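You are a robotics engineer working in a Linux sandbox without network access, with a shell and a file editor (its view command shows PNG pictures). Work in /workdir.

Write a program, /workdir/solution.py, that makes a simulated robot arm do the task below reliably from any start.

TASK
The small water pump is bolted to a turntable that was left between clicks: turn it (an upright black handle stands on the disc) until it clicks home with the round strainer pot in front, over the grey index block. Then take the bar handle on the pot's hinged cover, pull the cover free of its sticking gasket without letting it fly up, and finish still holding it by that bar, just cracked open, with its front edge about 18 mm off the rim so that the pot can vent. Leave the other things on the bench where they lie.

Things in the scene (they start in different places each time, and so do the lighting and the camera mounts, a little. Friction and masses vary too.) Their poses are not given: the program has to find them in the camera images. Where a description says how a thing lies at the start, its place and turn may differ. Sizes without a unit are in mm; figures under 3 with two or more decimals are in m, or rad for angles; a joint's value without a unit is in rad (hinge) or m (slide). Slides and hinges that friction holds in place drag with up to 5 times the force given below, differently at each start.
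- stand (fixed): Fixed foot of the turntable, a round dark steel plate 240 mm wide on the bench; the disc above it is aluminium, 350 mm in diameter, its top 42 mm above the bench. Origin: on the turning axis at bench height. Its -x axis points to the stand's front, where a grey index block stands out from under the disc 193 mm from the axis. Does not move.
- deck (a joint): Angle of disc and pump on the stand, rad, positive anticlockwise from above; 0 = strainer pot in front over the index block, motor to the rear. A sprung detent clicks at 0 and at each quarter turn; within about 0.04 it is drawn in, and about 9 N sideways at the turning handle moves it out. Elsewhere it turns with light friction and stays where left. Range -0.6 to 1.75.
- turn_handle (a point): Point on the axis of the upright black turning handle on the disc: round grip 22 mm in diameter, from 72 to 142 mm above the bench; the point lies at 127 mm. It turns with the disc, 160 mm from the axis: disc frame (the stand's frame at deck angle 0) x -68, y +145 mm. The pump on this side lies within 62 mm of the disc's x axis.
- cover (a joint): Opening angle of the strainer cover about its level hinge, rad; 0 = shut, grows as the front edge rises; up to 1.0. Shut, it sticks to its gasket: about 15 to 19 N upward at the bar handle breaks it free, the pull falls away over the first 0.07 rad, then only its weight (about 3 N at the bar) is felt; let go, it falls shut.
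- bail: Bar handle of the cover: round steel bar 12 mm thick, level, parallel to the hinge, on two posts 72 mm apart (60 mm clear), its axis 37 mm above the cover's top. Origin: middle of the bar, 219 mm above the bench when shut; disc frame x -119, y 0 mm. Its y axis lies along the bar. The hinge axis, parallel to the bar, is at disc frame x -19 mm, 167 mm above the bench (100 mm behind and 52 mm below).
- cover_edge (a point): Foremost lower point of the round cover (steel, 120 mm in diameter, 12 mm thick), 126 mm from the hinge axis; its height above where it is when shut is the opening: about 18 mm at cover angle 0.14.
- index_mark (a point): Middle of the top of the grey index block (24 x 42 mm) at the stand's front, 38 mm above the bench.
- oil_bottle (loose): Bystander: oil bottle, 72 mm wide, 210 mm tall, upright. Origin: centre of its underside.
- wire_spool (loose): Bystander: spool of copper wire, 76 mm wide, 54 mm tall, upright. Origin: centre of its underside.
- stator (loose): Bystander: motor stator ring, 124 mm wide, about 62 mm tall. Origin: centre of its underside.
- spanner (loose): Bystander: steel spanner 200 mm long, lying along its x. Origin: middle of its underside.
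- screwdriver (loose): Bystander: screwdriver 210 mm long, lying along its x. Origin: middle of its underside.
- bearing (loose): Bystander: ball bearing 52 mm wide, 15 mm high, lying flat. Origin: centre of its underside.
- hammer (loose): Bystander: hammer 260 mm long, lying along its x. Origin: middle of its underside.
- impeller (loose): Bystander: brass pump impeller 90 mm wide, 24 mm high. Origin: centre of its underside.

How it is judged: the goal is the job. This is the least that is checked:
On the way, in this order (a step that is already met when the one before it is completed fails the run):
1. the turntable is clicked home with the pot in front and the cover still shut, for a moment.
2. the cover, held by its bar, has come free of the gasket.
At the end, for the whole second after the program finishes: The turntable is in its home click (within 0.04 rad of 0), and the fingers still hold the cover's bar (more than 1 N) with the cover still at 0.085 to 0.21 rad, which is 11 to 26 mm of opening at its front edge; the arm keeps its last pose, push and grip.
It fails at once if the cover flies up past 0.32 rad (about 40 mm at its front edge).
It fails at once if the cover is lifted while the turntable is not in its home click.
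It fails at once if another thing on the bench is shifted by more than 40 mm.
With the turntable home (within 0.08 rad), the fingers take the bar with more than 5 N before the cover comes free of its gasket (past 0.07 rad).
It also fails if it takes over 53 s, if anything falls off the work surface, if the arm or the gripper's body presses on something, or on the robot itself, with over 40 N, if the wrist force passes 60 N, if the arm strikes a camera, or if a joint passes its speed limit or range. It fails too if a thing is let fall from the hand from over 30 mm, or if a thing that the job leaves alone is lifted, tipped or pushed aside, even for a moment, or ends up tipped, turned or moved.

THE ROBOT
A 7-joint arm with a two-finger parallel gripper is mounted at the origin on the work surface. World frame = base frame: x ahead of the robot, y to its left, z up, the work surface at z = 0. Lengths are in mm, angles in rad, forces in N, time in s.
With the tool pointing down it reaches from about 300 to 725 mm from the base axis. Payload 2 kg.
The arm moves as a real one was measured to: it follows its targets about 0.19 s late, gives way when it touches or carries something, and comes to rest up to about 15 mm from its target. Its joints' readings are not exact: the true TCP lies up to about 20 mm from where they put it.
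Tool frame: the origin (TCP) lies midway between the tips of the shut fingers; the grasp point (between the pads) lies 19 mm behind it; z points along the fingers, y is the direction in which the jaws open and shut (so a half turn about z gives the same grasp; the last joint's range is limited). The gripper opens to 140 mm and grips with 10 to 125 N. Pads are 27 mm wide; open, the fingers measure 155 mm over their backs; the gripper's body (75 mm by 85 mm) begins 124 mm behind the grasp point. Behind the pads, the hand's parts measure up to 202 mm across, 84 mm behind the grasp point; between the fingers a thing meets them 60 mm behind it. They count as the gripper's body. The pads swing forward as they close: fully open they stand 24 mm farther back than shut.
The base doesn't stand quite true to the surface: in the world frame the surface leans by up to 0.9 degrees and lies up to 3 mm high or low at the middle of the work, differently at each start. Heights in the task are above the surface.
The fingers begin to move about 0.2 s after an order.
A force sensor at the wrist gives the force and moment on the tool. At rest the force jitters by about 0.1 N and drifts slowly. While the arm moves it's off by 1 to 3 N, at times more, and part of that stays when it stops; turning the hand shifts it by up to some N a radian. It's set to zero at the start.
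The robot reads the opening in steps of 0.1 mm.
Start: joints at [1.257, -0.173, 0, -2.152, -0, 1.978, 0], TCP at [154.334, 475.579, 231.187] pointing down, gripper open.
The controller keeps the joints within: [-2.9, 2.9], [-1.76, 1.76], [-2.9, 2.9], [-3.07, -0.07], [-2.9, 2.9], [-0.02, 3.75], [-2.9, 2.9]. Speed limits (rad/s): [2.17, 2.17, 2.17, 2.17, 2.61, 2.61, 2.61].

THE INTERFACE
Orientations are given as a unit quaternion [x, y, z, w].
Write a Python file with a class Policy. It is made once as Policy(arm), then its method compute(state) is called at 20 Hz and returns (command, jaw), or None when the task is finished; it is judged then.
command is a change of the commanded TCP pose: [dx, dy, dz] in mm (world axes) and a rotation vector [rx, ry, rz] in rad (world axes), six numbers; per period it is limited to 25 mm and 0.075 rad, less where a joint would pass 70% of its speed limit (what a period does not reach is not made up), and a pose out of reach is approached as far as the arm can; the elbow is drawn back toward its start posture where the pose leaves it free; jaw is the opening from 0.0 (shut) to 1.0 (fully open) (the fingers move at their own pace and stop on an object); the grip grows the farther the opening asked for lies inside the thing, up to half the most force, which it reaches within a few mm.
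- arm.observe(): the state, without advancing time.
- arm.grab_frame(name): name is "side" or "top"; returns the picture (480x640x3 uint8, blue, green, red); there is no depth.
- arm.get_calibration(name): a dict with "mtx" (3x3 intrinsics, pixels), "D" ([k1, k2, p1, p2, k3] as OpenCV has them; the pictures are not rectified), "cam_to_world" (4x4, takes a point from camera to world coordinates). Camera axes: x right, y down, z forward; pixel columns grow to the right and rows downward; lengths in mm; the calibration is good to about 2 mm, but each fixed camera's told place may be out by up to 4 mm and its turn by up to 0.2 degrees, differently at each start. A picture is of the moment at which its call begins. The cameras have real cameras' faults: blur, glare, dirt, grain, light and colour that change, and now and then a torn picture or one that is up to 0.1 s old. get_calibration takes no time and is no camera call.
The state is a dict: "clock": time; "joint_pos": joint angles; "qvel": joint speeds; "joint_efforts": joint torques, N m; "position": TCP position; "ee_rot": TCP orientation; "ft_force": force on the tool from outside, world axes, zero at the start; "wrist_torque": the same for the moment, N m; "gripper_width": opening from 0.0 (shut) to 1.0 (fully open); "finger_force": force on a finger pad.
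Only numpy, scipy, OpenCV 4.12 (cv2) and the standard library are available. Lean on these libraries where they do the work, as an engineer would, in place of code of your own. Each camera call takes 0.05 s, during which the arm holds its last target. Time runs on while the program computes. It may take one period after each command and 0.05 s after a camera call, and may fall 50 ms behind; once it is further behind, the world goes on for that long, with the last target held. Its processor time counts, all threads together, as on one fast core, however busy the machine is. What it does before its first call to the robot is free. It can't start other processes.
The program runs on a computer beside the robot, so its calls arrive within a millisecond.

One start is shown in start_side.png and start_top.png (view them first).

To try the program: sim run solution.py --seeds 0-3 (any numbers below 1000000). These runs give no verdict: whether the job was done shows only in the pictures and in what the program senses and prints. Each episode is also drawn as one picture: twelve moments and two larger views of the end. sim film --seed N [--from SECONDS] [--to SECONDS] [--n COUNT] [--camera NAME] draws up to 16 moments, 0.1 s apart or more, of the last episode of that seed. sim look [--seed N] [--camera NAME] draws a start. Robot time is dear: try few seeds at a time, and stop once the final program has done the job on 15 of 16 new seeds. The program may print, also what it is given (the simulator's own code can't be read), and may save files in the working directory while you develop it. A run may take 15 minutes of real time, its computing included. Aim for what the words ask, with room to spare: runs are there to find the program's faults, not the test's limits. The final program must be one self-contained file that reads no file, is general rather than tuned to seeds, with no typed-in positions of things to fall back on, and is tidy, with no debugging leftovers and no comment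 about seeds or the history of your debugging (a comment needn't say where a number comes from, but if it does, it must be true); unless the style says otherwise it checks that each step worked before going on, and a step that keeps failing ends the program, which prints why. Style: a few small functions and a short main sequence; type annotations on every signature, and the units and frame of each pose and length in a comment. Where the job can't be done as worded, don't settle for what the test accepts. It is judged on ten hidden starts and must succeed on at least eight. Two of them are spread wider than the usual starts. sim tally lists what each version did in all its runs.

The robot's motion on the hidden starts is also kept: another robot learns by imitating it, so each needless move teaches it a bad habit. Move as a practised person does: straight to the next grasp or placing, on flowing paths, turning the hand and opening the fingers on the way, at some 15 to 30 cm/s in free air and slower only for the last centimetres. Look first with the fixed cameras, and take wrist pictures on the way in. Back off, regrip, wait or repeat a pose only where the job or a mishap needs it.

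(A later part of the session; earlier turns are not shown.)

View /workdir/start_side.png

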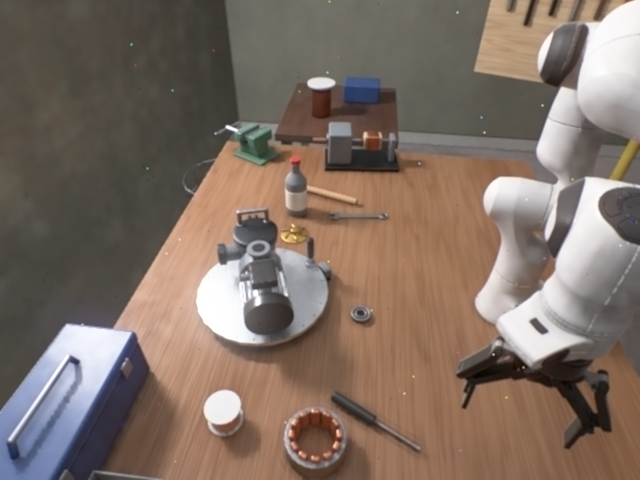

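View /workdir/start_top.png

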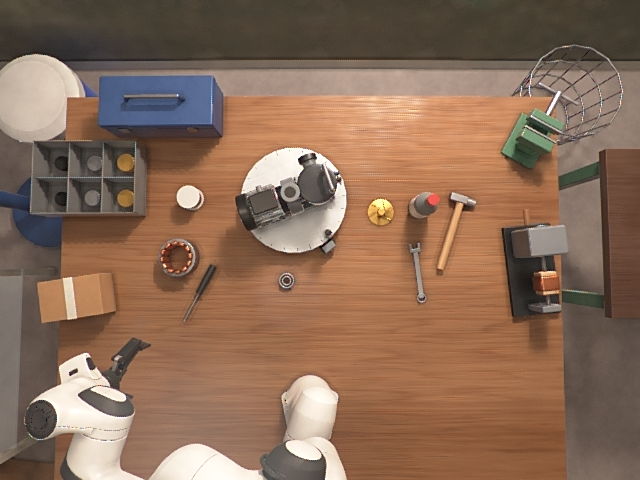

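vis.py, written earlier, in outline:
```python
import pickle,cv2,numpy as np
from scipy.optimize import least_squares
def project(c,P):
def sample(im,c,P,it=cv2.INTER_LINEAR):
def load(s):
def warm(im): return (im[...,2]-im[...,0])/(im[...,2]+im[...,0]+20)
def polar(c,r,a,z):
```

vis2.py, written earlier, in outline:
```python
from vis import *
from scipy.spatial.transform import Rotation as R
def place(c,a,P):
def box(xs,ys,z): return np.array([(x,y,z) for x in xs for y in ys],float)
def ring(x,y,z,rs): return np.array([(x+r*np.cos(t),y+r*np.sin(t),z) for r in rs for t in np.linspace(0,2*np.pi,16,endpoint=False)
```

```bash
cd /workdir; (sed '/^if __name__/,$d' vis.py; sed '/^if __name__/,$d;/from vis/d' vis2.py; cat <<'E'
def down(y): return R.from_euler('z',y)*R.from_euler('x',np.pi)
class Policy:
    def __init__(s,arm): s.arm=arm; s.g=s.run(); s.log=[]; s.fr={}; s.jaw=1.; s.ph=''
    def compute(s,st):
        s.st=st; r=next(s.g,None)
        s.log.append(dict(st,cmd=s.p.copy(),yaw=s.y,ph=s.ph,jaw=s.jaw))
        if r is None: pickle.dump((s.log,s.fr,s.cal,s.geo),open('/workdir/data/x.pkl','wb'))
        return r
    def snap(s,k): s.fr[k]=(s.arm.observe(),{n:s.arm.grab_frame(n) for n in('top','side')})
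    def to(s,p,y):
        d=np.r_[p-s.p,0,0,y-s.y]; s.p=np.array(p); s.y=y; return d,s.jaw
    def move(s,p,y,T):
        p0,y0=s.p,s.y
        for t in L(0,1,int(T*20)+1)[1:]:
            u=t*t*(3-2*t); yield s.to(p0+(p-p0)*u,y0+(y-y0)*u)
    def wait(s,T): yield from s.move(s.p,s.y,T)
    def fix(s,p):
        for _ in range(20): yield s.to(s.p+.12*(p-s.st['position']),s.y)
    def run(s):
        s.p=s.st['position'].copy(); s.y=1.257
        s.cal={n:s.arm.get_calibration(n) for n in('top','side')}; s.snap('start')
        im=s.fr['start'][1]['top'].astype('f4'); cal=s.cal['top']
        c,*_=disc(im,cal); a,h=angles(im,cal,c); s.geo=c,a,h
        P=lambda a,*p: place(c,[a],[p])[0,0]
        s.ph='go'; s.jaw=.5
        yield from s.wait(1.2); s.snap('half')
        yield from s.move(P(a,-68,145,200),a-1.132,2.2); yield from s.wait(.7); s.snap('hover')
        s.ph='down'; yield from s.move(P(a,-68,145,100),s.y,1); yield from s.wait(.5); s.ph='fix'; yield from s.fix(P(a,-68,145,100)); s.snap('low')
        s.ph='grip'; s.jaw=.13; yield from s.wait(1.2); s.snap('grip')
        s.ph='turn'; off=s.p-P(a,-68,145,100)
        for b in np.r_[np.arange(a,h+.15,-.025),np.arange(h+.15,h-.07,-.005)]: yield s.to(P(b,-68,145,100)+off,b-1.132)
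        yield from s.wait(.5); s.snap('home'); s.ph='rel'; s.jaw=.4; yield from s.wait(.8)
        s.ph='up'; yield from s.move(P(h,-68,145,255),s.y,1.); s.snap('up')
        yield from s.move(P(h,-119,0,255),h-np.pi/2,1.); yield from s.wait(.4); s.snap('over')
        s.ph='down2'; yield from s.move(P(h,-119,0,200),s.y,.8);yield from s.wait(.3); yield from s.fix(P(h,-119,0,200)); s.snap('bar')
        s.ph='grip2'; s.jaw=0; yield from s.wait(1.2); s.snap('held')
        s.ph='pull'; off=s.p-P(h,-119,0,219); z0=s.st['position'][2]
        for t in np.arange(0,.3,.004):
            yield s.to(off+P(h,-19-100*np.cos(t)+52*np.sin(t),0,167+100*np.sin(t)+52*np.cos(t)),s.y)
            if s.st['position'][2]-z0>12: break
        s.ph='hold'; yield from s.wait(1); s.snap('end')
E
) > x1.py; sim run x1.py --seeds 2
cat > show.py <<'E'
from vis2 import *
import sys
np.set_printoptions(precision=1,suppress=True,linewidth=200,floatmode='fixed',sign=' ')
log,fr,cal,(c,a,h)=pickle.load(open('data/x.pkl','rb'))
for i,l in enumerate(log):
    if l['ph'] in('go','up','down','down2','fix','rel') and i%3: continue
    p=l['position']; an=np.arctan2(*(p[:2]-c)[::-1]); M=R.from_euler('z',-(an if l['ph'] in('grip','turn') else h)).as_matrix()
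    e=(R.from_quat(l['ee_rot'])*(R.from_euler('z',l['yaw'])*R.from_euler('x',np.pi)).inv()).as_rotvec()*1000
    print('%5.2f %5s'%(l['clock'],l['ph']),M@(p-[*c,0]),'e',M@(l['cmd']-p),'F',M@l['ft_force'],'a %.3f w %.1f f %.0f'%((an-2.009-h+np.pi)%(2*np.pi)-np.pi,l['gripper_width']*140,l['finger_force']),e.round().astype(int))
out=[]
for k,(st,ims) in fr.items():
    for n in ims:
        w=st['gripper_width']*70; Rm=R.from_quat(st['ee_rot']).as_matrix()
        P=st['position']+np.array([[x,y,-24*(w/70)**2] for x in(-13.5,13.5) for y in(-w,w)])@Rm.T
        uv=project(cal[n],P); o=uv.mean(0)-[90,70]; k=2.5
        I=cv2.warpAffine(ims[n],np.array([[k,0,-k*o[0]],[0,k,-k*o[1]]]),(450,330),flags=cv2.INTER_CUBIC)
        for p in uv: cv2.circle(I,tuple(((p-o)*k).round().astype(int)),1,(0,255,0),-1)
        out.append(I)
out+= [0*out[0]]*(-len(out)%4)
cv2.imwrite('m.png',np.vstack([np.hstack(out[i:i+4]) for i in range(0,len(out),4)]))
E
python3 show.py > o.txt; head -c 29000 o.txt
```

View /workdir/m.png

```text
seed 2: ran (25.8 s)
  peaks (forces smoothed over 0.04 s; joint_speed as a share of its limit): {'wrist_N': 11.96, 'joint_speed': 0.3}
  printed:
    deck 0.690 bar -0.008 han 0.004 3.03/1.48 idx -0.286 0.008 0.40/0.09 1.70/0.31 d 0.98
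seed 2 drawn, picture: /workdir/pics/film_17_2.png
1 run
 0.00    go [-630.6  397.9  232.1] e [ 0.0  0.0  0.0] F [ 0.0  0.0  0.0] a 0.570 w 139.9 f 0 [ 2 -1 -1]
 0.25    go [-630.6  397.9  232.1] e [-0.0  0.0 -0.0] F [ 0.0 -0.1 -0.0] a 0.570 w 139.9 f 0 [ 2 -1 -1]
 0.40    go [-630.6  397.9  232.1] e [-0.0  0.0 -0.0] F [ 0.1  0.0 -0.2] a 0.570 w 117.6 f 0 [ 2 -1 -1]
 0.55    go [-630.6  397.9  232.1] e [-0.0  0.0  0.0] F [ 0.0  0.0 -0.1] a 0.570 w 80.1 f 0 [ 2  0 -1]
 0.70    go [-630.6  397.9  232.1] e [-0.0  0.0 -0.0] F [ 0.1  0.1  0.1] a 0.570 w 70.0 f 0 [ 2  0 -1]
 0.85    go [-630.6  397.9  232.1] e [-0.0  0.0 -0.0] F [ 0.1 -0.1  0.0] a 0.570 w 70.0 f 0 [ 2  0 -1]
 1.00    go [-630.6  397.9  232.1] e [-0.0  0.0  0.0] F [-0.1  0.1  0.1] a 0.570 w 70.0 f 0 [ 2  0 -1]
 1.15    go [-630.6  397.9  232.1] e [-0.0  0.0 -0.0] F [ 0.0 -0.2  0.2] a 0.570 w 70.0 f 0 [ 2  0 -1]
 1.30    go [-630.6  397.9  232.1] e [ 0.7 -0.6 -0.1] F [ 0.0 -0.1  0.0] a 0.570 w 70.0 f 0 [ 2 -1  2]
 1.55    go [-630.5  397.9  232.1] e [10.9 -8.7 -0.8] F [-0.2  0.1 -0.0] a 0.570 w 70.0 f 0 [ 2 -1 38]
 1.70    go [-626.4  397.5  231.9] e [ 27.9 -24.8  -2.0] F [-0.7  0.2 -0.2] a 0.567 w 70.0 f 0 [   2    0  103]
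 1.85    go [-611.6  390.7  230.0] e [ 43.1 -41.7  -2.1] F [-0.8  1.0 -0.5] a 0.564 w 70.0 f 0 [ -1   5 161]
 2.00    go [-585.5  373.7  227.5] e [ 54.2 -53.9  -2.2] F [-2.5  1.2 -0.5] a 0.565 w 70.0 f 0 [ -4  13 205]
 2.15    go [-549.3  348.0  225.9] e [ 60.7 -61.8  -3.5] F [-0.7  0.1 -0.6] a 0.568 w 70.0 f 0 [ -4  16 239]
 2.30    go [-506.9  315.6  224.3] e [ 64.5 -65.7  -5.0] F [ 1.1  0.5 -0.1] a 0.576 w 70.0 f 0 [ -4  17 263]
 2.45    go [-461.0  278.2  222.0] e [ 66.6 -66.1  -5.9] F [-1.0 -0.7 -0.2] a 0.590 w 70.0 f 0 [ -2  17 278]
 2.60    go [-414.1  237.5  219.3] e [ 67.8 -63.3  -6.5] F [-0.0 -0.1  0.3] a 0.612 w 70.0 f 0 [   0   18  282]
 2.75    go [-368.0  196.2  216.7] e [ 68.0 -58.3  -7.0] F [-0.9  0.1 -1.8] a 0.643 w 70.0 f 0 [   3   19  277]
 2.90    go [-324.6  157.1  214.2] e [ 67.2 -52.8  -7.4] F [-1.9  0.1 -0.5] a 0.682 w 70.0 f 0 [  13   11  262]
 3.05    go [-285.8  120.4  210.8] e [ 65.7 -45.3  -6.5] F [ 0.0 -2.7  0.1] a 0.734 w 70.0 f 0 [  22    3  237]
 3.20    go [-248.0   87.1  208.8] e [ 57.9 -35.7  -6.6] F [-1.1 -2.1  0.4] a 0.795 w 70.0 f 0 [ 19  -5 203]
 3.35    go [-213.7   57.5  206.9] e [ 44.7 -22.6  -6.2] F [ 0.6 -2.2  1.0] a 0.870 w 70.0 f 0 [  5  -8 160]
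 3.50    go [-187.5   36.3  204.6] e [28.8 -9.6 -4.6] F [-0.7 -1.1  0.3] a 0.941 w 70.0 f 0 [ -3  -5 104]
 3.65    go [-170.2   23.5  202.2] e [12.2  2.7 -2.2] F [-0.1 -2.0  0.0] a 0.995 w 70.0 f 0 [-7 -1 47]
 3.80    go [-162.2   18.7  200.1] e [ 4.2  7.5 -0.1] F [-0.7 -0.9  0.4] a 1.018 w 70.0 f 0 [-10   3  23]
 3.95    go [-160.7   19.9  199.5] e [ 2.7  6.3  0.5] F [-0.9 -0.5  0.1] a 1.009 w 70.0 f 0 [-11   4  18]
 4.10    go [-160.9   21.4  199.9] e [ 2.9  4.8  0.1] F [-1.1 -0.8  0.0] a 1.001 w 70.0 f 0 [-11   3  18]
 4.25    go [-160.8   21.4  200.4] e [ 2.8  4.8 -0.4] F [-1.2 -0.7  0.0] a 1.000 w 70.0 f 0 [-11   2  16]
 4.50  down [-160.6   21.0  200.8] e [ 2.6  5.2 -6.9] F [-1.2 -0.6  0.3] a 1.003 w 70.0 f 0 [-12   2  13]
 4.65  down [-160.7   21.0  199.8] e [  2.7   5.2 -21.4] F [-1.3 -1.0  0.6] a 1.003 w 70.0 f 0 [-12   3  11]
 4.80  down [-158.2   21.8  193.2] e [  0.2   4.4 -35.8] F [-0.9 -0.3  0.7] a 0.996 w 70.0 f 0 [-13   1   8]
 4.95  down [-156.4   22.5  175.9] e [ -1.6   3.7 -40.7] F [-1.2 -0.7 -0.1] a 0.989 w 70.0 f 0 [-14   0   4]
 5.10  down [-156.3   22.7  152.5] e [ -1.7   3.5 -36.9] F [-0.2 -1.2 -1.2] a 0.989 w 70.0 f 0 [-15   2  -1]
 5.25  down [-157.0   22.6  129.6] e [ -1.0   3.6 -26.8] F [-0.7 -0.2 -0.3] a 0.990 w 70.0 f 0 [-17   4  -5]
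 5.40  down [-157.7   22.3  111.8] e [ -0.3   3.9 -11.8] F [-1.8  0.1 -0.7] a 0.992 w 70.0 f 0 [-17   7  -6]
 5.55  down [-158.1   21.8  102.4] e [ 0.1  4.4 -2.4] F [-1.6 -0.8 -0.7] a 0.995 w 70.0 f 0 [-18  11  -7]
 5.70  down [-157.9   21.8  101.2] e [-0.1  4.4 -1.2] F [-1.1 -0.7  0.3] a 0.996 w 70.0 f 0 [-18  11  -7]
 5.85  down [-157.8   21.8  101.2] e [-0.2  4.4 -1.2] F [-1.2 -0.9  0.0] a 0.996 w 70.0 f 0 [-18  11  -8]
 6.00   fix [-157.7   21.8  101.2] e [-0.4  6.0 -1.7] F [-1.2 -0.8  0.1] a 0.995 w 70.0 f 0 [-18  11  -8]
 6.15   fix [-157.8   22.5  101.2] e [-0.4  6.8 -2.1] F [-1.3 -0.6  0.0] a 0.991 w 70.0 f 0 [-17  11  -7]
 6.30   fix [-158.0   24.0  101.3] e [-0.1  6.2 -2.6] F [-0.8 -0.8 -0.2] a 0.982 w 70.0 f 0 [-17  10  -5]
 6.45   fix [-158.3   25.5  101.3] e [ 0.2  5.2 -3.1] F [-1.1 -0.7  0.2] a 0.973 w 70.0 f 0 [-16  10  -2]
 6.60   fix [-158.3   26.2  101.3] e [ 0.3  4.5 -3.6] F [-1.3 -1.0 -0.1] a 0.968 w 70.0 f 0 [-16   9  -1]
 6.75   fix [-158.2   26.4  101.4] e [ 0.3  4.3 -4.1] F [-1.1 -0.7 -0.1] a 0.967 w 70.0 f 0 [-16   9  -1]
 6.90  grip [160.2  -0.0 101.3] e [ 0.5 -4.3 -4.4] F [ 1.1  1.0  0.0] a 0.968 w 70.0 f 0 [-16   9  -2]
 7.05  grip [160.1  -0.0 101.0] e [ 0.7 -4.3 -4.1] F [ 1.1  1.0 -0.0] a 0.968 w 70.0 f 0 [-16   8  -2]
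 7.10  grip [ 160.0    0.0  100.8] e [ 0.7 -4.4 -3.9] F [ 1.1  1.0  0.1] a 0.968 w 70.0 f 0 [-16   9  -2]
 7.15  grip [ 160.0    0.0  100.7] e [ 0.7 -4.4 -3.8] F [ 1.0  0.9  0.1] a 0.969 w 70.0 f 0 [-16   9  -2]
 7.20  grip [ 160.0    0.0  100.7] e [ 0.7 -4.4 -3.8] F [ 1.0  1.1  0.1] a 0.969 w 70.0 f 0 [-16   9  -2]
 7.25  grip [160.0  -0.0 100.6] e [ 0.7 -4.4 -3.7] F [ 1.2  1.0 -0.2] a 0.968 w 60.1 f 0 [-16   9  -2]
 7.30  grip [160.0  -0.0 100.6] e [ 0.7 -4.4 -3.7] F [ 1.1  1.0 -0.0] a 0.968 w 47.6 f 0 [-16   9  -2]
 7.35  grip [ 160.1    0.0  100.6] e [ 0.7 -4.3 -3.7] F [ 1.2  1.0 -0.0] a 0.968 w 35.2 f 0 [-16   9  -2]
 7.40  grip [ 160.0    0.0  100.6] e [ 0.8 -5.3 -3.7] F [  5.3  17.3  13.6] a 0.974 w 23.0 f 10 [-18  10  -1]
 7.45  grip [ 160.0    0.0  101.0] e [ 0.7 -5.5 -4.1] F [ 5.2  4.1  3.9] a 0.975 w 20.4 f 56 [-12   8  -7]
 7.50  grip [ 160.1    0.0  100.9] e [ 0.6 -5.4 -4.0] F [ 3.8  3.3  3.4] a 0.975 w 20.3 f 56 [ -9   8 -10]
 7.55  grip [160.1  -0.0 100.9] e [ 0.6 -5.4 -4.0] F [ 3.6  3.5  3.5] a 0.975 w 20.3 f 56 [ -8   8 -11]
 7.60  grip [ 160.1    0.0  100.9] e [ 0.6 -5.4 -4.0] F [ 3.7  3.9  3.7] a 0.975 w 20.3 f 56 [ -8   8 -11]
 7.65  grip [ 160.1    0.0  100.9] e [ 0.6 -5.4 -4.0] F [ 3.7  4.0  3.7] a 0.975 w 20.3 f 56 [ -8   8 -11]
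 7.70  grip [160.1  -0.0 100.9] e [ 0.6 -5.4 -4.0] F [ 3.6  3.8  3.7] a 0.975 w 20.3 f 56 [ -8   8 -11]
 7.75  grip [ 160.1    0.0  100.9] e [ 0.6 -5.4 -4.0] F [ 3.7  3.9  3.7] a 0.975 w 20.3 f 56 [ -8   8 -11]
 7.80  grip [160.1  -0.0 100.9] e [ 0.6 -5.4 -4.0] F [ 3.7  3.9  3.8] a 0.975 w 20.3 f 56 [ -8   8 -11]
 7.85  grip [ 160.1    0.0  100.9] e [ 0.6 -5.4 -4.0] F [ 3.7  3.8  3.8] a 0.975 w 20.3 f 56 [ -8   8 -11]
 7.90  grip [160.1  -0.0 100.9] e [ 0.6 -5.4 -4.0] F [ 3.8  3.9  3.7] a 0.975 w 20.3 f 56 [ -8   8 -11]
 7.95  grip [ 160.1    0.0  100.9] e [ 0.6 -5.4 -4.0] F [ 3.7  3.8  3.9] a 0.975 w 20.3 f 56 [ -8   8 -11]
 8.00  grip [160.1  -0.0 100.9] e [ 0.6 -5.4 -4.0] F [ 3.6  3.9  3.9] a 0.975 w 20.3 f 56 [ -8   8 -11]
 8.05  grip [ 160.1    0.0  100.9] e [ 0.6 -5.4 -4.0] F [ 3.6  3.9  3.9] a 0.975 w 20.3 f 56 [ -8   8 -11]
 8.10  grip [ 160.1    0.0  100.9] e [ 0.6 -5.4 -4.0] F [ 3.6  3.9  4.1] a 0.975 w 20.3 f 56 [ -8   8 -11]
 8.15  grip [160.1  -0.0 100.9] e [ 0.6 -5.4 -4.0] F [ 3.6  3.8  4.0] a 0.975 w 20.3 f 56 [ -8   8 -11]
 8.20  turn [160.1  -0.0 100.9] e [ 0.6 -5.4 -4.0] F [ 3.6  3.8  4.0] a 0.975 w 20.3 f 56 [ -8   8 -11]
 8.35  turn [160.1  -0.0 100.9] e [ 0.5 -9.4 -4.0] F [ 3.7  3.8  4.1] a 0.975 w 20.3 f 56 [-8  9 14]
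 8.40  turn [160.1  -0.0 100.9] e [  0.3 -13.4  -4.0] F [ 3.6  3.8  4.0] a 0.975 w 20.3 f 56 [-8  9 39]
 8.45  turn [160.1  -0.0 100.9] e [  0.1 -17.4  -4.0] F [ 3.4  4.5  4.0] a 0.975 w 20.3 f 56 [-8  9 64]
 8.50  turn [160.2  -0.0 100.9] e [ -0.3 -21.3  -4.0] F [ 2.7  5.5  4.0] a 0.974 w 20.3 f 56 [-8  9 88]
 8.55  turn [ 160.2    0.0  101.0] e [ -0.8 -25.1  -4.1] F [ 1.2  6.4  2.9] a 0.973 w 20.3 f 56 [ -8   9 105]
 8.60  turn [160.2  -0.0 101.0] e [ -1.3 -28.6  -4.1] F [-0.5  6.5  0.5] a 0.970 w 20.3 f 56 [ -8   8 118]
 8.65  turn [ 160.1    0.0  101.0] e [ -1.7 -31.3  -4.1] F [-1.0  6.3  0.5] a 0.962 w 20.3 f 56 [ -8   7 130]
 8.70  turn [160.1  -0.0 101.1] e [ -1.8 -32.9  -4.1] F [-1.3  5.6  0.2] a 0.947 w 20.3 f 56 [ -8   6 140]
 8.75  turn [ 160.0    0.0  101.1] e [ -1.7 -33.6  -4.2] F [-1.6  4.7 -0.4] a 0.927 w 20.3 f 56 [ -8   5 146]
 8.80  turn [ 159.8    0.0  101.2] e [ -1.5 -33.7  -4.3] F [-0.5  5.0  1.5] a 0.903 w 20.3 f 56 [ -9   4 151]
 8.85  turn [159.7  -0.0 101.2] e [ -1.2 -33.3  -4.3] F [-0.1  5.0  1.2] a 0.876 w 20.3 f 56 [ -8   3 153]
 8.90  turn [159.6  -0.0 101.3] e [ -0.9 -32.8  -4.4] F [ 0.2  4.2  1.8] a 0.847 w 20.3 f 56 [ -8   2 154]
 8.95  turn [159.5  -0.0 101.4] e [ -0.5 -32.2  -4.5] F [ 0.8  5.1  1.4] a 0.819 w 20.3 f 56 [ -8   0 155]
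 9.00  turn [159.4  -0.0 101.4] e [ -0.2 -31.7  -4.5] F [ 1.4  5.1  2.2] a 0.791 w 20.3 f 56 [ -8  -2 155]
 9.05  turn [ 159.3    0.0  101.5] e [  0.0 -31.3  -4.6] F [ 0.3  5.0  2.7] a 0.764 w 20.3 f 56 [ -7  -3 155]
 9.10  turn [159.2  -0.0 101.6] e [  0.3 -30.9  -4.7] F [ 0.6  5.1  2.6] a 0.736 w 20.3 f 56 [ -7  -5 155]
 9.15  turn [159.1  -0.0 101.7] e [  0.5 -30.5  -4.8] F [-0.3  4.8  2.6] a 0.709 w 20.3 f 56 [ -7  -6 155]
 9.20  turn [ 159.0    0.0  101.8] e [  0.8 -30.0  -4.9] F [ 0.7  3.5  0.3] a 0.682 w 20.3 f 56 [ -7  -8 155]
 9.25  turn [ 159.0    0.0  101.8] e [  1.0 -29.7  -4.9] F [ 1.1  4.0  3.3] a 0.655 w 20.3 f 56 [ -6 -10 155]
 9.30  turn [ 158.9    0.0  101.9] e [  1.2 -29.5  -5.0] F [ 0.4  4.6  3.2] a 0.629 w 20.3 f 56 [ -6 -11 155]
 9.35  turn [158.9  -0.0 102.0] e [  1.3 -29.4  -5.1] F [ 0.4  3.9  3.8] a 0.603 w 20.3 f 55 [ -6 -12 155]
 9.40  turn [158.9  -0.0 102.1] e [  1.5 -29.3  -5.2] F [ 1.0  4.1  2.0] a 0.578 w 20.3 f 55 [ -6 -13 155]
 9.45  turn [ 158.9    0.0  102.1] e [  1.5 -29.2  -5.2] F [ 0.7  4.3  3.5] a 0.553 w 20.3 f 55 [ -6 -13 155]
 9.50  turn [ 158.9    0.0  102.2] e [  1.6 -29.1  -5.3] F [ 0.2  5.2  2.4] a 0.528 w 20.3 f 55 [ -6 -13 155]
 9.55  turn [ 158.9    0.0  102.3] e [  1.7 -29.0  -5.4] F [ 0.2  4.1  2.3] a 0.502 w 20.3 f 55 [ -5 -13 156]
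 9.60  turn [158.9  -0.0 102.3] e [  1.8 -28.8  -5.4] F [-0.6  4.9  2.5] a 0.476 w 20.3 f 55 [ -5 -13 156]
 9.65  turn [159.0  -0.0 102.4] e [  1.9 -28.6  -5.5] F [-0.6  4.4  3.3] a 0.451 w 20.3 f 55 [ -5 -14 157]
 9.70  turn [ 159.0    0.0  102.5] e [  2.0 -28.5  -5.6] F [-0.7  4.2  3.3] a 0.425 w 20.3 f 55 [ -4 -14 157]
 9.75  turn [159.0  -0.0 102.5] e [  2.0 -28.3  -5.6] F [-0.2  5.1  3.7] a 0.400 w 20.3 f 56 [ -4 -14 157]
 9.80  turn [159.0  -0.0 102.6] e [  2.1 -28.1  -5.7] F [-0.1  4.7  2.4] a 0.374 w 20.3 f 55 [ -4 -14 157]
 9.85  turn [ 159.1    0.0  102.7] e [  2.2 -27.9  -5.8] F [ 0.6  4.4  2.8] a 0.348 w 20.3 f 55 [ -3 -14 157]
 9.90  turn [159.1  -0.0 102.8] e [  2.3 -27.7  -5.9] F [-0.0  4.8  3.0] a 0.322 w 20.3 f 55 [ -3 -15 157]
 9.95  turn [159.2  -0.0 102.8] e [  2.5 -26.4  -5.9] F [-0.3  5.0  2.7] a 0.297 w 20.3 f 55 [ -3 -15 150]
10.00  turn [159.2  -0.0 102.9] e [  3.0 -23.1  -6.0] F [ 0.7  5.1  3.9] a 0.271 w 20.3 f 55 [ -2 -15 131]
10.05  turn [ 159.2    0.0  103.0] e [  3.4 -19.8  -6.1] F [ 0.1  4.4  4.0] a 0.246 w 20.3 f 55 [ -2 -15 111]
10.10  turn [159.3  -0.0 103.0] e [  3.7 -16.5  -6.1] F [-0.5  4.1  3.1] a 0.221 w 20.3 f 55 [ -1 -15  94]
10.15  turn [ 159.3    0.0  103.1] e [  3.9 -13.6  -6.2] F [ 0.2  4.1  3.6] a 0.198 w 20.3 f 55 [ -1 -16  81]
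10.20  turn [159.4  -0.0 103.2] e [  4.1 -11.4  -6.3] F [-0.2  4.7  1.9] a 0.180 w 20.3 f 55 [ -1 -16  71]
10.25  turn [ 159.4    0.0  103.2] e [  4.2 -10.0  -6.3] F [-0.3  5.1  4.5] a 0.166 w 20.3 f 55 [ -1 -16  63]
10.30  turn [ 159.4    0.0  103.2] e [ 4.2 -9.2 -6.3] F [ 0.0  4.6  3.7] a 0.157 w 20.3 f 55 [ -1 -16  59]
10.35  turn [ 159.4    0.0  103.2] e [ 4.2 -8.9 -6.3] F [ 0.4  5.1  3.9] a 0.150 w 20.3 f 55 [ -1 -15  56]
10.40  turn [159.4  -0.0 103.3] e [ 4.2 -8.8 -6.3] F [ 0.5  5.4  3.8] a 0.144 w 20.3 f 55 [ -1 -15  55]
10.45  turn [ 159.4    0.0  103.3] e [ 4.2 -8.8 -6.4] F [ 0.5  5.3  3.7] a 0.140 w 20.3 f 55 [ -1 -15  54]
10.50  turn [ 159.5    0.0  103.3] e [ 4.2 -8.9 -6.4] F [ 0.5  5.3  3.9] a 0.135 w 20.3 f 55 [  0 -15  54]
10.55  turn [ 159.5    0.0  103.3] e [ 4.2 -8.9 -6.4] F [ 0.5  5.0  3.5] a 0.131 w 20.3 f 55 [  0 -15  54]
10.60  turn [ 159.5    0.0  103.3] e [ 4.2 -9.0 -6.4] F [ 0.5  5.2  3.6] a 0.126 w 20.3 f 55 [  0 -15  54]
10.65  turn [159.5  -0.0 103.3] e [ 4.2 -9.0 -6.4] F [ 0.4  4.7  3.3] a 0.121 w 20.3 f 55 [  0 -15  55]
10.70  turn [ 159.5    0.0  103.3] e [ 4.2 -9.0 -6.4] F [ 0.9  4.6  3.7] a 0.116 w 20.3 f 55 [  0 -15  55]
10.75  turn [ 159.5    0.0  103.3] e [ 4.2 -9.0 -6.4] F [ 0.5  4.8  3.5] a 0.111 w 20.3 f 55 [  0 -15  55]
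10.80  turn [159.5  -0.0 103.4] e [ 4.2 -8.9 -6.5] F [ 0.3  5.3  3.9] a 0.106 w 20.3 f 55 [  0 -15  55]
10.85  turn [159.5  -0.0 103.4] e [ 4.2 -8.9 -6.5] F [ 0.1  5.2  3.8] a 0.101 w 20.3 f 55 [  0 -15  55]
10.90  turn [ 159.5    0.0  103.4] e [ 4.2 -8.9 -6.5] F [ 0.3  5.1  4.2] a 0.096 w 20.3 f 55 [  0 -15  55]
10.95  turn [159.6  -0.0 103.4] e [ 4.2 -8.8 -6.5] F [ 0.1  5.0  3.8] a 0.091 w 20.3 f 55 [  0 -15  55]
11.00  turn [159.6  -0.0 103.4] e [ 4.2 -8.8 -6.5] F [ 0.3  5.0  3.7] a 0.086 w 20.3 f 55 [  0 -15  55]
11.05  turn [ 159.6    0.0  103.4] e [ 4.2 -8.7 -6.5] F [ 0.5  5.1  4.1] a 0.081 w 20.3 f 55 [  0 -15  55]
11.10  turn [159.6  -0.0 103.4] e [ 4.2 -8.7 -6.5] F [ 0.5  5.5  3.8] a 0.075 w 20.3 f 55 [  0 -15  55]
11.15  turn [159.6  -0.0 103.4] e [ 4.2 -8.7 -6.5] F [ 0.5  5.2  3.6] a 0.070 w 20.3 f 55 [  0 -15  55]
11.20  turn [ 159.6    0.0  103.5] e [ 4.2 -8.7 -6.6] F [ 0.4  6.4  6.0] a 0.066 w 20.3 f 56 [  0 -15  55]
11.25  turn [ 159.6    0.0  103.5] e [ 4.1 -9.5 -6.6] F [-0.0  7.1  3.8] a 0.066 w 20.3 f 56 [  0 -13  56]
11.30  turn [159.7  -0.0 103.5] e [  4.1 -10.4  -6.6] F [-0.1  7.8  4.3] a 0.066 w 20.3 f 56 [  0 -12  58]
11.35  turn [ 159.7    0.0  103.5] e [  4.1 -11.2  -6.6] F [-0.4  8.3  4.1] a 0.066 w 20.3 f 56 [  0 -11  60]
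11.40  turn [ 159.6    0.0  103.5] e [  4.0 -12.0  -6.6] F [-0.5  8.7  4.3] a 0.066 w 20.3 f 57 [  0 -10  63]
11.45  turn [159.7  -0.0 103.5] e [  4.0 -12.8  -6.6] F [-0.5  9.1  4.3] a 0.066 w 20.3 f 57 [ 0 -9 65]
11.50  turn [ 159.7    0.0  103.5] e [  3.9 -13.5  -6.6] F [-0.6  9.8  4.2] a 0.066 w 20.3 f 57 [ 0 -8 68]
11.55  turn [159.7  -0.0 103.5] e [  3.8 -14.3  -6.6] F [-0.6 10.0  4.3] a 0.066 w 20.3 f 57 [-1 -7 70]
11.60  turn [ 159.7    0.0  103.5] e [  3.8 -15.1  -6.6] F [-0.7 10.7  4.2] a 0.066 w 20.3 f 58 [-1 -6 72]
11.65  turn [ 159.7    0.0  103.5] e [  3.7 -15.9  -6.6] F [-0.8 11.0  4.3] a 0.065 w 20.3 f 58 [-1 -5 75]
11.70  turn [159.7  -0.0 103.5] e [  3.6 -16.4  -6.6] F [-0.7 10.6  3.8] a 0.064 w 20.3 f 58 [-1 -5 77]
11.75  turn [ 159.7    0.0  103.5] e [  3.6 -16.5  -6.6] F [-0.6  9.8  3.9] a 0.059 w 20.3 f 58 [ 0 -5 78]
11.80  turn [ 159.7    0.0  103.5] e [  3.7 -16.2  -6.6] F [-0.4  9.4  3.6] a 0.053 w 20.3 f 58 [ 0 -6 78]
11.85  turn [159.7  -0.0 103.5] e [  3.7 -15.6  -6.6] F [-0.8  7.8  3.3] a 0.044 w 20.3 f 57 [ 0 -7 78]
11.90  turn [ 159.7    0.0  103.5] e [  3.8 -14.6  -6.6] F [-0.0  6.9  3.0] a 0.033 w 20.3 f 56 [ 1 -8 76]
11.95  turn [159.8  -0.0 103.6] e [  3.9 -13.3  -6.7] F [ 0.1  5.1  3.2] a 0.020 w 20.3 f 56 [  1 -10  74]
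12.00  turn [159.8  -0.0 103.6] e [  4.0 -11.6  -6.7] F [-0.1  3.7  2.3] a 0.005 w 20.3 f 55 [  2 -12  70]
12.05  turn [159.9  -0.0 103.6] e [ 4.1 -9.6 -6.7] F [-0.0  1.6  1.6] a -0.012 w 20.3 f 55 [  2 -15  66]
12.10  turn [ 159.9    0.0  103.7] e [ 4.1 -7.3 -6.8] F [ 0.4  4.5  6.5] a -0.031 w 20.3 f 56 [  2 -17  60]
12.15  turn [ 159.9    0.0  103.7] e [ 4.1 -7.1 -6.8] F [-0.2  7.0  5.0] a -0.032 w 20.3 f 56 [  2 -13  51]
12.20  turn [ 160.0    0.0  103.7] e [ 4.1 -7.1 -6.8] F [-1.0  7.5  4.3] a -0.032 w 20.3 f 56 [  1 -11  46]
12.25  turn [ 160.0    0.0  103.7] e [ 4.1 -7.2 -6.8] F [-1.2  7.7  4.1] a -0.032 w 20.3 f 57 [  1 -11  43]
12.30  turn [160.0  -0.0 103.7] e [ 4.1 -7.2 -6.8] F [-1.2  7.8  4.1] a -0.032 w 20.3 f 57 [  1 -11  42]
12.35  turn [160.0  -0.0 103.7] e [ 4.1 -7.2 -6.8] F [-1.3  7.7  4.0] a -0.032 w 20.3 f 57 [  1 -11  41]
12.40  turn [160.0  -0.0 103.7] e [ 4.1 -7.2 -6.8] F [-1.3  7.7  4.0] a -0.032 w 20.3 f 57 [  1 -11  41]
12.45  turn [160.0  -0.0 103.7] e [ 4.1 -7.1 -6.8] F [-1.3  7.7  3.9] a -0.032 w 20.3 f 57 [  1 -11  41]
12.50  turn [160.0  -0.0 103.7] e [ 4.1 -7.2 -6.8] F [-1.3  7.7  3.9] a -0.032 w 20.3 f 57 [  1 -11  41]
12.55  turn [ 159.9    0.0  103.7] e [ 4.1 -7.1 -6.8] F [-1.3  7.7  3.9] a -0.032 w 20.3 f 57 [  1 -11  41]
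12.60  turn [160.0  -0.0 103.7] e [ 4.1 -7.1 -6.8] F [-1.3  7.7  3.9] a -0.032 w 20.3 f 57 [  1 -11  41]
12.65   rel [-63.3 146.9 103.7] e [ 5.0  6.6 -6.8] F [-6.6 -4.2  3.9] a -0.032 w 20.3 f 57 [  1 -11  41]
12.90   rel [-63.3 146.9 103.7] e [ 4.9  6.6 -6.8] F [-6.6 -4.2  3.9] a -0.032 w 20.3 f 57 [  1 -11  41]
13.05   rel [-62.2 147.5 101.9] e [ 3.9  6.0 -5.0] F [-1.7  0.2  0.3] a -0.039 w 42.7 f 0 [ 1 -9 27]
13.20   rel [-60.4 148.4  98.4] e [ 2.0  5.1 -1.5] F [-1.5 -0.2 -0.3] a -0.052 w 56.0 f 0 [ 1 -7 15]
13.35   rel [-59.4 148.9  96.9] e [ 1.1  4.6 -0.0] F [-1.7 -0.0 -0.4] a -0.058 w 56.0 f 0 [ 0 -6 12]
13.50   rel [-59.0 149.3  97.2] e [ 0.7  4.2 -0.3] F [-1.7 -0.1  0.1] a -0.062 w 56.0 f 0 [ 1 -7 11]
13.65    up [-58.8 149.7  97.5] e [-0.1  3.3  9.0] F [-1.8 -0.1  0.1] a -0.064 w 56.0 f 0 [ 1 -7 11]
13.80    up [-57.2 150.5  99.2] e [-3.2  1.2 31.9] F [-2.0 -0.5 -0.5] a -0.075 w 56.0 f 0 [  1 -11  11]
13.95    up [-55.1 151.6 109.4] e [-7.3 -1.7 54.8] F [-1.9  0.2 -1.1] a -0.089 w 56.0 f 0 [  2 -11  11]
14.10    up [-55.4 151.8 135.5] e [-9.2 -3.8 63.9] F [-0.4 -0.1 -1.0] a -0.088 w 56.0 f 0 [ 2 -8 11]
14.25    up [-57.5 151.4 173.0] e [-9.0 -5.1 57.3] F [-2.2  0.2 -0.1] a -0.075 w 56.0 f 0 [ 4 -9 12]
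14.40    up [-60.7 150.0 211.0] e [-7.1 -4.8 39.6] F [-1.1 -0.9 -0.5] a -0.054 w 56.0 f 0 [  5 -12  12]
14.55    up [-63.1 148.4 240.1] e [-5.3 -4.4 14.9] F [-2.8 -0.3  0.4] a -0.036 w 56.0 f 0 [  6 -16  14]
14.80    up [-63.2 147.5 255.2] e [-10.1 -17.6  -0.2] F [-2.0  0.2 -0.3] a -0.033 w 56.0 f 0 [  7 -20  48]
14.95    up [-62.9 143.4 254.5] e [-19.5 -39.3   0.5] F [-2.2  0.3  0.3] a -0.025 w 56.0 f 0 [  6 -18  98]
15.10    up [-65.4 125.9 251.9] e [-28.1 -53.4   3.1] F [-3.2  1.8  0.1] a 0.041 w 56.0 f 0 [  3  -7 132]
15.25    up [-73.7  95.0 251.6] e [-30.9 -54.1   3.4] F [-3.6  0.9 -0.7] a 0.222 w 56.0 f 0 [   2    6  141]
15.40    up [-86.4  59.8 253.9] e [-27.3 -44.7   1.1] F [-2.0 -0.3  0.5] a 0.528 w 56.0 f 0 [   4   17  126]
15.55    up [-99.3  29.0 256.0] e [-19.3 -27.9  -1.0] F [-2.1 -0.5  0.2] a 0.849 w 56.0 f 0 [  9  20  86]
15.70    up [-109.9    8.2  256.7] e [-9.1 -8.2 -1.7] F [-2.1 -0.5  0.9] a 1.058 w 56.0 f 0 [ 13  19  36]
15.85    up [-115.9    1.1  256.5] e [-3.1 -1.1 -1.5] F [-2.3 -0.2  0.4] a 1.123 w 56.0 f 0 [ 15  17  15]
16.00    up [-117.8    1.4  255.7] e [-1.2 -1.4 -0.7] F [-2.0 -0.0  0.1] a 1.121 w 56.0 f 0 [ 16  17  10]
16.25 down2 [-118.2    2.8  254.8] e [-0.8 -2.8 -4.8] F [-1.7  0.3  0.1] a 1.109 w 56.0 f 0 [ 16  17  10]
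16.40 down2 [-117.8    3.0  253.5] e [ -1.2  -3.0 -15.9] F [-1.4  0.2  0.5] a 1.107 w 56.0 f 0 [ 15  15  10]
16.55 down2 [-117.5    2.9  246.6] e [ -1.5  -2.9 -24.2] F [-1.5 -0.2  0.3] a 1.108 w 56.0 f 0 [ 15  11   9]
16.70 down2 [-118.5    2.5  233.9] e [ -0.5  -2.5 -25.3] F [-2.5 -0.0  0.3] a 1.111 w 56.0 f 0 [ 14   9   9]
16.85 down2 [-119.8    2.1  219.1] e [  0.8  -2.1 -18.5] F [-1.6 -0.1 -0.1] a 1.115 w 56.0 f 0 [ 14   9   8]
17.00 down2 [-120.8    1.8  206.6] e [ 1.8 -1.8 -6.6] F [-1.1 -0.0 -0.9] a 1.118 w 56.0 f 0 [ 13  11   8]
17.15 down2 [-121.6    1.6  201.2] e [ 2.6 -1.6 -1.2] F [-2.1  0.3 -0.5] a 1.119 w 56.0 f 0 [ 13  14   8]
17.30 down2 [-121.4    1.6  201.0] e [ 3.0 -2.0 -1.3] F [-1.9  0.3  0.1] a 1.120 w 56.0 f 0 [ 13  14   8]
17.45 down2 [-121.2    1.4  201.1] e [ 3.7 -2.4 -1.7] F [-1.8  0.4 -0.2] a 1.121 w 56.0 f 0 [ 12  13   7]
17.60 down2 [-120.9    0.9  201.1] e [ 4.0 -2.3 -2.2] F [-1.6  0.3  0.2] a 1.125 w 56.0 f 0 [ 12  12   6]
17.75 down2 [-120.5    0.3  201.2] e [ 4.3 -1.8 -2.6] F [-2.0  0.1 -0.3] a 1.130 w 56.0 f 0 [ 12  12   5]
17.90 down2 [-120.2   -0.1  201.2] e [ 4.5 -1.4 -3.1] F [-2.0  0.2  0.0] a 1.133 w 56.0 f 0 [ 12  11   4]
18.05 down2 [-120.0   -0.2  201.1] e [ 4.6 -1.3 -3.4] F [-1.7  0.3  0.2] a 1.134 w 56.0 f 0 [ 12  11   4]
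18.20 down2 [-119.7   -0.2  200.6] e [ 4.6 -1.2 -3.2] F [-1.7  0.2  0.2] a 1.134 w 56.0 f 0 [ 12  11   4]
18.25 grip2 [-119.6   -0.2  200.4] e [ 4.5 -1.2 -3.0] F [-1.7  0.5  0.3] a 1.134 w 56.0 f 0 [ 12  11   4]
18.40 grip2 [-119.4   -0.1  199.9] e [ 4.3 -1.2 -2.5] F [-1.8  0.4  0.0] a 1.134 w 56.0 f 0 [ 12  11   4]
18.45 grip2 [-119.4   -0.1  199.8] e [ 4.3 -1.2 -2.4] F [-1.8  0.5  0.1] a 1.134 w 56.0 f 0 [ 12  11   4]
18.50 grip2 [-119.4   -0.1  199.7] e [ 4.3 -1.2 -2.3] F [-1.9  0.5 -0.0] a 1.134 w 56.0 f 0 [ 12  11   4]
18.55 grip2 [-119.4   -0.2  199.7] e [ 4.3 -1.2 -2.3] F [-1.9  0.4 -0.1] a 1.134 w 56.0 f 0 [ 12  11   4]
18.60 grip2 [-119.4   -0.1  199.7] e [ 4.3 -1.2 -2.3] F [-1.8  0.4 -0.1] a 1.134 w 46.1 f 0 [ 12  11   4]
18.65 grip2 [-119.4   -0.1  199.7] e [ 4.3 -1.2 -2.3] F [-1.8  0.4  0.1] a 1.134 w 33.6 f 0 [ 12  11   4]
18.70 grip2 [-119.4   -0.1  199.7] e [ 4.3 -1.3 -2.3] F [-1.9  0.3  0.1] a 1.134 w 21.2 f 0 [ 12  11   4]
18.75 grip2 [-114.5   -0.1  200.2] e [-0.6 -1.3 -2.7] F [-12.0  -0.1  18.0] a 1.133 w 9.7 f 51 [ 9 -1  4]
18.80 grip2 [-114.9   -0.0  200.3] e [-0.2 -1.4 -2.9] F [-2.5 -0.3  5.6] a 1.133 w 9.2 f 63 [ 9  0  3]
18.85 grip2 [-114.9   -0.1  200.3] e [-0.2 -1.3 -2.9] F [-2.5  1.0  1.7] a 1.134 w 9.2 f 62 [ 9  0  2]
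18.90 grip2 [-114.9   -0.0  200.3] e [-0.2 -1.3 -2.9] F [-2.4 -0.1  2.4] a 1.133 w 9.2 f 62 [ 9  0  2]
18.95 grip2 [-114.9   -0.1  200.3] e [-0.2 -1.3 -2.9] F [-2.6  0.7  2.8] a 1.133 w 9.2 f 62 [ 9  0  2]
19.00 grip2 [-114.9   -0.1  200.3] e [-0.2 -1.3 -2.9] F [-2.6  0.2  2.3] a 1.133 w 9.2 f 62 [ 9  0  2]
19.05 grip2 [-114.9   -0.1  200.3] e [-0.2 -1.3 -2.9] F [-2.6  0.4  2.5] a 1.133 w 9.2 f 62 [ 9  0  2]
19.10 grip2 [-114.9   -0.1  200.3] e [-0.2 -1.3 -2.9] F [-2.6  0.3  2.6] a 1.133 w 9.2 f 62 [ 9  0  2]
19.15 grip2 [-114.9   -0.1  200.3] e [-0.2 -1.3 -2.9] F [-2.6  0.3  2.6] a 1.133 w 9.2 f 62 [ 9  0  2]
19.20 grip2 [-114.9   -0.1  200.3] e [-0.2 -1.3 -2.9] F [-2.6  0.4  2.6] a 1.133 w 9.2 f 62 [ 9  0  2]
19.25 grip2 [-114.9   -0.1  200.3] e [-0.2 -1.3 -2.9] F [-2.6  0.4  2.5] a 1.133 w 9.2 f 62 [ 9  0  2]
19.30 grip2 [-114.9   -0.1  200.3] e [-0.2 -1.3 -2.9] F [-2.5  0.4  2.5] a 1.133 w 9.2 f 62 [ 9  0  2]
19.35 grip2 [-114.9   -0.1  200.3] e [-0.2 -1.3 -2.9] F [-2.6  0.3  2.5] a 1.133 w 9.2 f 62 [ 9  0  2]
19.40 grip2 [-114.9   -0.1  200.3] e [-0.2 -1.3 -2.9] F [-2.5  0.3  2.6] a 1.133 w 9.2 f 62 [ 9  0  2]
19.45 grip2 [-114.9   -0.1  200.3] e [-0.2 -1.3 -2.9] F [-2.5  0.4  2.6] a 1.133 w 9.2 f 62 [ 9  0  2]
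19.50 grip2 [-114.9   -0.1  200.3] e [-0.2 -1.3 -2.9] F [-2.5  0.4  2.5] a 1.133 w 9.2 f 62 [ 9  0  2]
19.55  pull [-114.9   -0.1  200.3] e [-0.2 -1.3 -2.9] F [-2.6  0.4  2.5] a 1.133 w 9.2 f 62 [ 9  0  2]
19.70  pull [-114.9   -0.1  200.3] e [-0.0 -1.3 -2.5] F [-2.5  0.4  2.4] a 1.133 w 9.2 f 62 [ 9  0  2]
19.75  pull [-114.9   -0.1  200.3] e [ 0.2 -1.3 -2.1] F [-2.6  0.4  2.4] a 1.133 w 9.2 f 62 [ 9  0  2]
19.80  pull [-114.9   -0.1  200.3] e [ 0.4 -1.3 -1.7] F [-2.6  0.4  2.5] a 1.133 w 9.2 f 62 [ 9  0  2]
19.85  pull [-114.9   -0.1  200.3] e [ 0.6 -1.3 -1.3] F [-2.6  0.3  2.5] a 1.133 w 9.2 f 62 [ 9  0  2]
19.90  pull [-114.9   -0.1  200.3] e [ 0.8 -1.3 -0.9] F [-2.6  0.4  2.4] a 1.133 w 9.2 f 62 [ 9  0  2]
19.95  pull [-114.9   -0.1  200.3] e [ 1.0 -1.3 -0.6] F [-2.4  0.4  2.4] a 1.133 w 9.2 f 62 [ 9  0  2]
20.00  pull [-114.9   -0.1  200.3] e [ 1.2 -1.3 -0.1] F [-2.5  0.5  2.4] a 1.133 w 9.2 f 62 [ 9  0  2]
20.05  pull [-114.9   -0.1  200.3] e [ 1.5 -1.3  0.2] F [-2.5  0.4  2.5] a 1.133 w 9.2 f 62 [ 9  0  2]
20.10  pull [-114.9   -0.1  200.3] e [ 1.7 -1.3  0.6] F [-2.5  0.5  2.3] a 1.133 w 9.2 f 62 [ 9  0  2]
20.15  pull [-114.9   -0.1  200.4] e [ 1.9 -1.3  1.0] F [-2.6  0.5  2.1] a 1.133 w 9.2 f 62 [ 9  0  2]
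20.20  pull [-114.9   -0.1  200.4] e [ 2.1 -1.3  1.4] F [-2.7  0.5  1.9] a 1.133 w 9.2 f 62 [ 9  0  2]
20.25  pull [-114.8   -0.1  200.4] e [ 2.3 -1.3  1.8] F [-2.6  0.5  1.8] a 1.133 w 9.2 f 62 [ 9  0  2]
20.30  pull [-114.8   -0.1  200.4] e [ 2.6 -1.3  2.2] F [-2.8  0.5  1.5] a 1.133 w 9.2 f 62 [ 9  0  2]
20.35  pull [-114.8   -0.1  200.4] e [ 2.8 -1.3  2.5] F [-2.9  0.5  1.2] a 1.133 w 9.2 f 62 [ 9 -1  2]
20.40  pull [-114.8   -0.1  200.4] e [ 3.0 -1.3  2.9] F [-2.8  0.6  1.0] a 1.133 w 9.2 f 62 [ 9 -1  2]
20.45  pull [-114.8   -0.1  200.4] e [ 3.2 -1.3  3.3] F [-2.9  0.6  0.7] a 1.133 w 9.2 f 62 [ 9 -1  2]
20.50  pull [-114.8   -0.1  200.4] e [ 3.4 -1.3  3.7] F [-2.9  0.6  0.5] a 1.134 w 9.2 f 62 [ 9 -1  2]
20.55  pull [-114.8   -0.1  200.4] e [ 3.7 -1.3  4.0] F [-3.0  0.5  0.2] a 1.133 w 9.2 f 62 [ 9 -1  2]
20.60  pull [-114.8   -0.1  200.4] e [ 3.9 -1.3  4.4] F [-3.0  0.6  0.0] a 1.133 w 9.2 f 62 [ 9 -1  2]
20.65  pull [-114.8   -0.1  200.4] e [ 4.1 -1.3  4.8] F [-3.1  0.6 -0.2] a 1.133 w 9.2 f 62 [ 9 -1  2]
20.70  pull [-114.8   -0.1  200.5] e [ 4.3 -1.3  5.2] F [-3.1  0.7 -0.5] a 1.133 w 9.2 f 62 [ 9 -1  2]
20.75  pull [-114.7   -0.1  200.5] e [ 4.6 -1.3  5.5] F [-3.2  0.7 -0.7] a 1.133 w 9.2 f 62 [ 9 -1  2]
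20.80  pull [-114.7   -0.1  200.5] e [ 4.8 -1.3  5.9] F [-3.2  0.6 -0.9] a 1.133 w 9.2 f 62 [ 9 -1  2]
20.85  pull [-114.7   -0.1  200.5] e [ 5.1 -1.3  6.3] F [-3.2  0.6 -1.2] a 1.133 w 9.2 f 62 [ 9 -1  2]
20.90  pull [-114.7   -0.1  200.5] e [ 5.3 -1.3  6.6] F [-3.3  0.5 -1.3] a 1.133 w 9.2 f 62 [ 9 -1  2]
20.95  pull [-114.7   -0.1  200.5] e [ 5.5 -1.3  7.0] F [-3.3  0.6 -1.6] a 1.134 w 9.2 f 62 [ 9 -1  2]
21.00  pull [-114.7   -0.1  200.5] e [ 5.8 -1.3  7.4] F [-3.4  0.7 -1.8] a 1.134 w 9.2 f 62 [ 9 -1  2]
21.05  pull [-114.7   -0.1  200.5] e [ 6.0 -1.3  7.7] F [-3.4  0.8 -2.0] a 1.134 w 9.2 f 62 [ 9 -1  2]
21.10  pull [-114.7   -0.1  200.5] e [ 6.3 -1.3  8.1] F [-3.4  0.8 -2.3] a 1.133 w 9.2 f 62 [ 9 -1  2]
21.15  pull [-114.7   -0.1  200.5] e [ 6.5 -1.3  8.5] F [-3.7  0.6 -2.4] a 1.133 w 9.2 f 62 [ 9 -1  2]
21.20  pull [-114.6   -0.1  200.6] e [ 6.7 -1.3  8.8] F [-3.9  0.6 -2.5] a 1.134 w 9.2 f 62 [ 9 -1  2]
21.25  pull [-114.7   -0.1  200.6] e [ 7.0 -1.3  9.2] F [-3.8  0.7 -2.7] a 1.133 w 9.2 f 62 [ 9 -1  2]
21.30  pull [-114.6   -0.1  200.6] e [ 7.2 -1.3  9.6] F [-4.0  0.8 -3.0] a 1.134 w 9.2 f 62 [ 9 -1  2]
21.35  pull [-114.6   -0.1  200.6] e [ 7.5 -1.3  9.9] F [-4.0  0.8 -3.1] a 1.134 w 9.2 f 61 [ 9  0  2]
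21.40  pull [-114.6   -0.1  200.6] e [ 7.8 -1.3 10.3] F [-3.9  0.7 -3.4] a 1.134 w 9.2 f 61 [ 9  0  2]
21.45  pull [-114.6   -0.1  200.6] e [ 8.0 -1.3 10.6] F [-4.1  0.6 -3.4] a 1.134 w 9.2 f 61 [ 9  1  2]
21.50  pull [-114.7   -0.1  200.6] e [ 8.3 -1.3 11.0] F [-4.0  0.8 -3.6] a 1.134 w 9.2 f 61 [ 9  2  2]
21.55  pull [-114.7   -0.1  200.6] e [ 8.6 -1.2 11.4] F [-4.1  0.8 -3.8] a 1.134 w 9.2 f 61 [ 9  2  2]
21.60  pull [-114.7   -0.1  200.6] e [ 8.8 -1.2 11.7] F [-4.3  0.7 -3.9] a 1.134 w 9.2 f 61 [ 9  3  2]
21.65  pull [-114.7   -0.1  200.6] e [ 9.1 -1.2 12.1] F [-4.4  0.6 -4.0] a 1.134 w 9.2 f 61 [ 9  4  2]
21.70  pull [-114.7   -0.2  200.6] e [ 9.4 -1.2 12.4] F [-4.3  0.7 -4.1] a 1.134 w 9.2 f 61 [ 9  4  2]
21.75  pull [-114.7   -0.2  200.6] e [ 9.7 -1.2 12.8] F [-4.5  0.7 -4.4] a 1.134 w 9.2 f 61 [ 9  5  2]
21.80  pull [-114.7   -0.2  200.6] e [10.0 -1.2 13.2] F [-4.5  0.7 -4.7] a 1.134 w 9.2 f 61 [ 9  6  2]
21.85  pull [-114.7   -0.2  200.6] e [10.2 -1.2 13.5] F [-4.5  0.6 -4.5] a 1.134 w 9.2 f 61 [ 9  7  2]
21.90  pull [-114.7   -0.2  200.6] e [10.5 -1.2 13.9] F [-4.6  0.6 -4.9] a 1.134 w 9.2 f 61 [ 9  7  2]
21.95  pull [-114.7   -0.2  200.6] e [10.8 -1.2 14.2] F [-4.6  0.7 -5.2] a 1.134 w 9.2 f 61 [ 9  8  2]
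22.00  pull [-114.7   -0.2  200.6] e [11.1 -1.2 14.6] F [-4.7  0.7 -5.3] a 1.134 w 9.2 f 61 [ 9  9  2]
22.05  pull [-114.7   -0.2  200.6] e [11.4 -1.2 14.9] F [-4.7  0.6 -5.3] a 1.134 w 9.2 f 61 [  9  10   2]
22.10  pull [-114.7   -0.2  200.6] e [11.7 -1.2 15.3] F [-4.9  0.7 -5.5] a 1.134 w 9.2 f 61 [  9  10   2]
22.15  pull [-114.7   -0.2  200.6] e [11.9 -1.2 15.6] F [-5.0  0.7 -5.6] a 1.135 w 9.2 f 61 [  9  11   2]
22.20  pull [-114.8   -0.2  200.6] e [12.2 -1.2 16.0] F [-5.2  0.7 -5.9] a 1.135 w 9.2 f 61 [  9  12   2]
22.25  pull [-114.8   -0.2  200.6] e [12.5 -1.2 16.3] F [-5.2  0.7 -5.9] a 1.135 w 9.2 f 61 [ 10  13   2]
22.30  pull [-114.8   -0.2  200.6] e [12.8 -1.1 16.7] F [-5.2  0.9 -6.1] a 1.135 w 9.2 f 61 [ 10  13   2]
22.35  pull [-114.8   -0.2  200.6] e [13.1 -1.1 17.0] F [-5.3  0.8 -6.4] a 1.135 w 9.2 f 61 [ 10  14   2]
22.40  pull [-114.8   -0.3  200.6] e [13.4 -1.1 17.3] F [-5.4  0.7 -6.4] a 1.135 w 9.2 f 61 [ 10  15   2]
22.45  pull [-114.8   -0.3  200.6] e [13.7 -1.1 17.7] F [-5.5  0.8 -6.6] a 1.135 w 9.2 f 61 [ 10  16   2]
22.50  pull [-114.8   -0.3  200.6] e [14.0 -1.1 18.0] F [-5.6  0.7 -6.9] a 1.135 w 9.2 f 61 [ 10  16   2]
22.55  pull [-114.8   -0.3  200.7] e [14.3 -1.1 18.4] F [-5.6  0.7 -7.1] a 1.135 w 9.2 f 61 [ 10  17   2]
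22.60  pull [-114.8   -0.3  200.7] e [14.6 -1.1 18.7] F [-5.7  0
```

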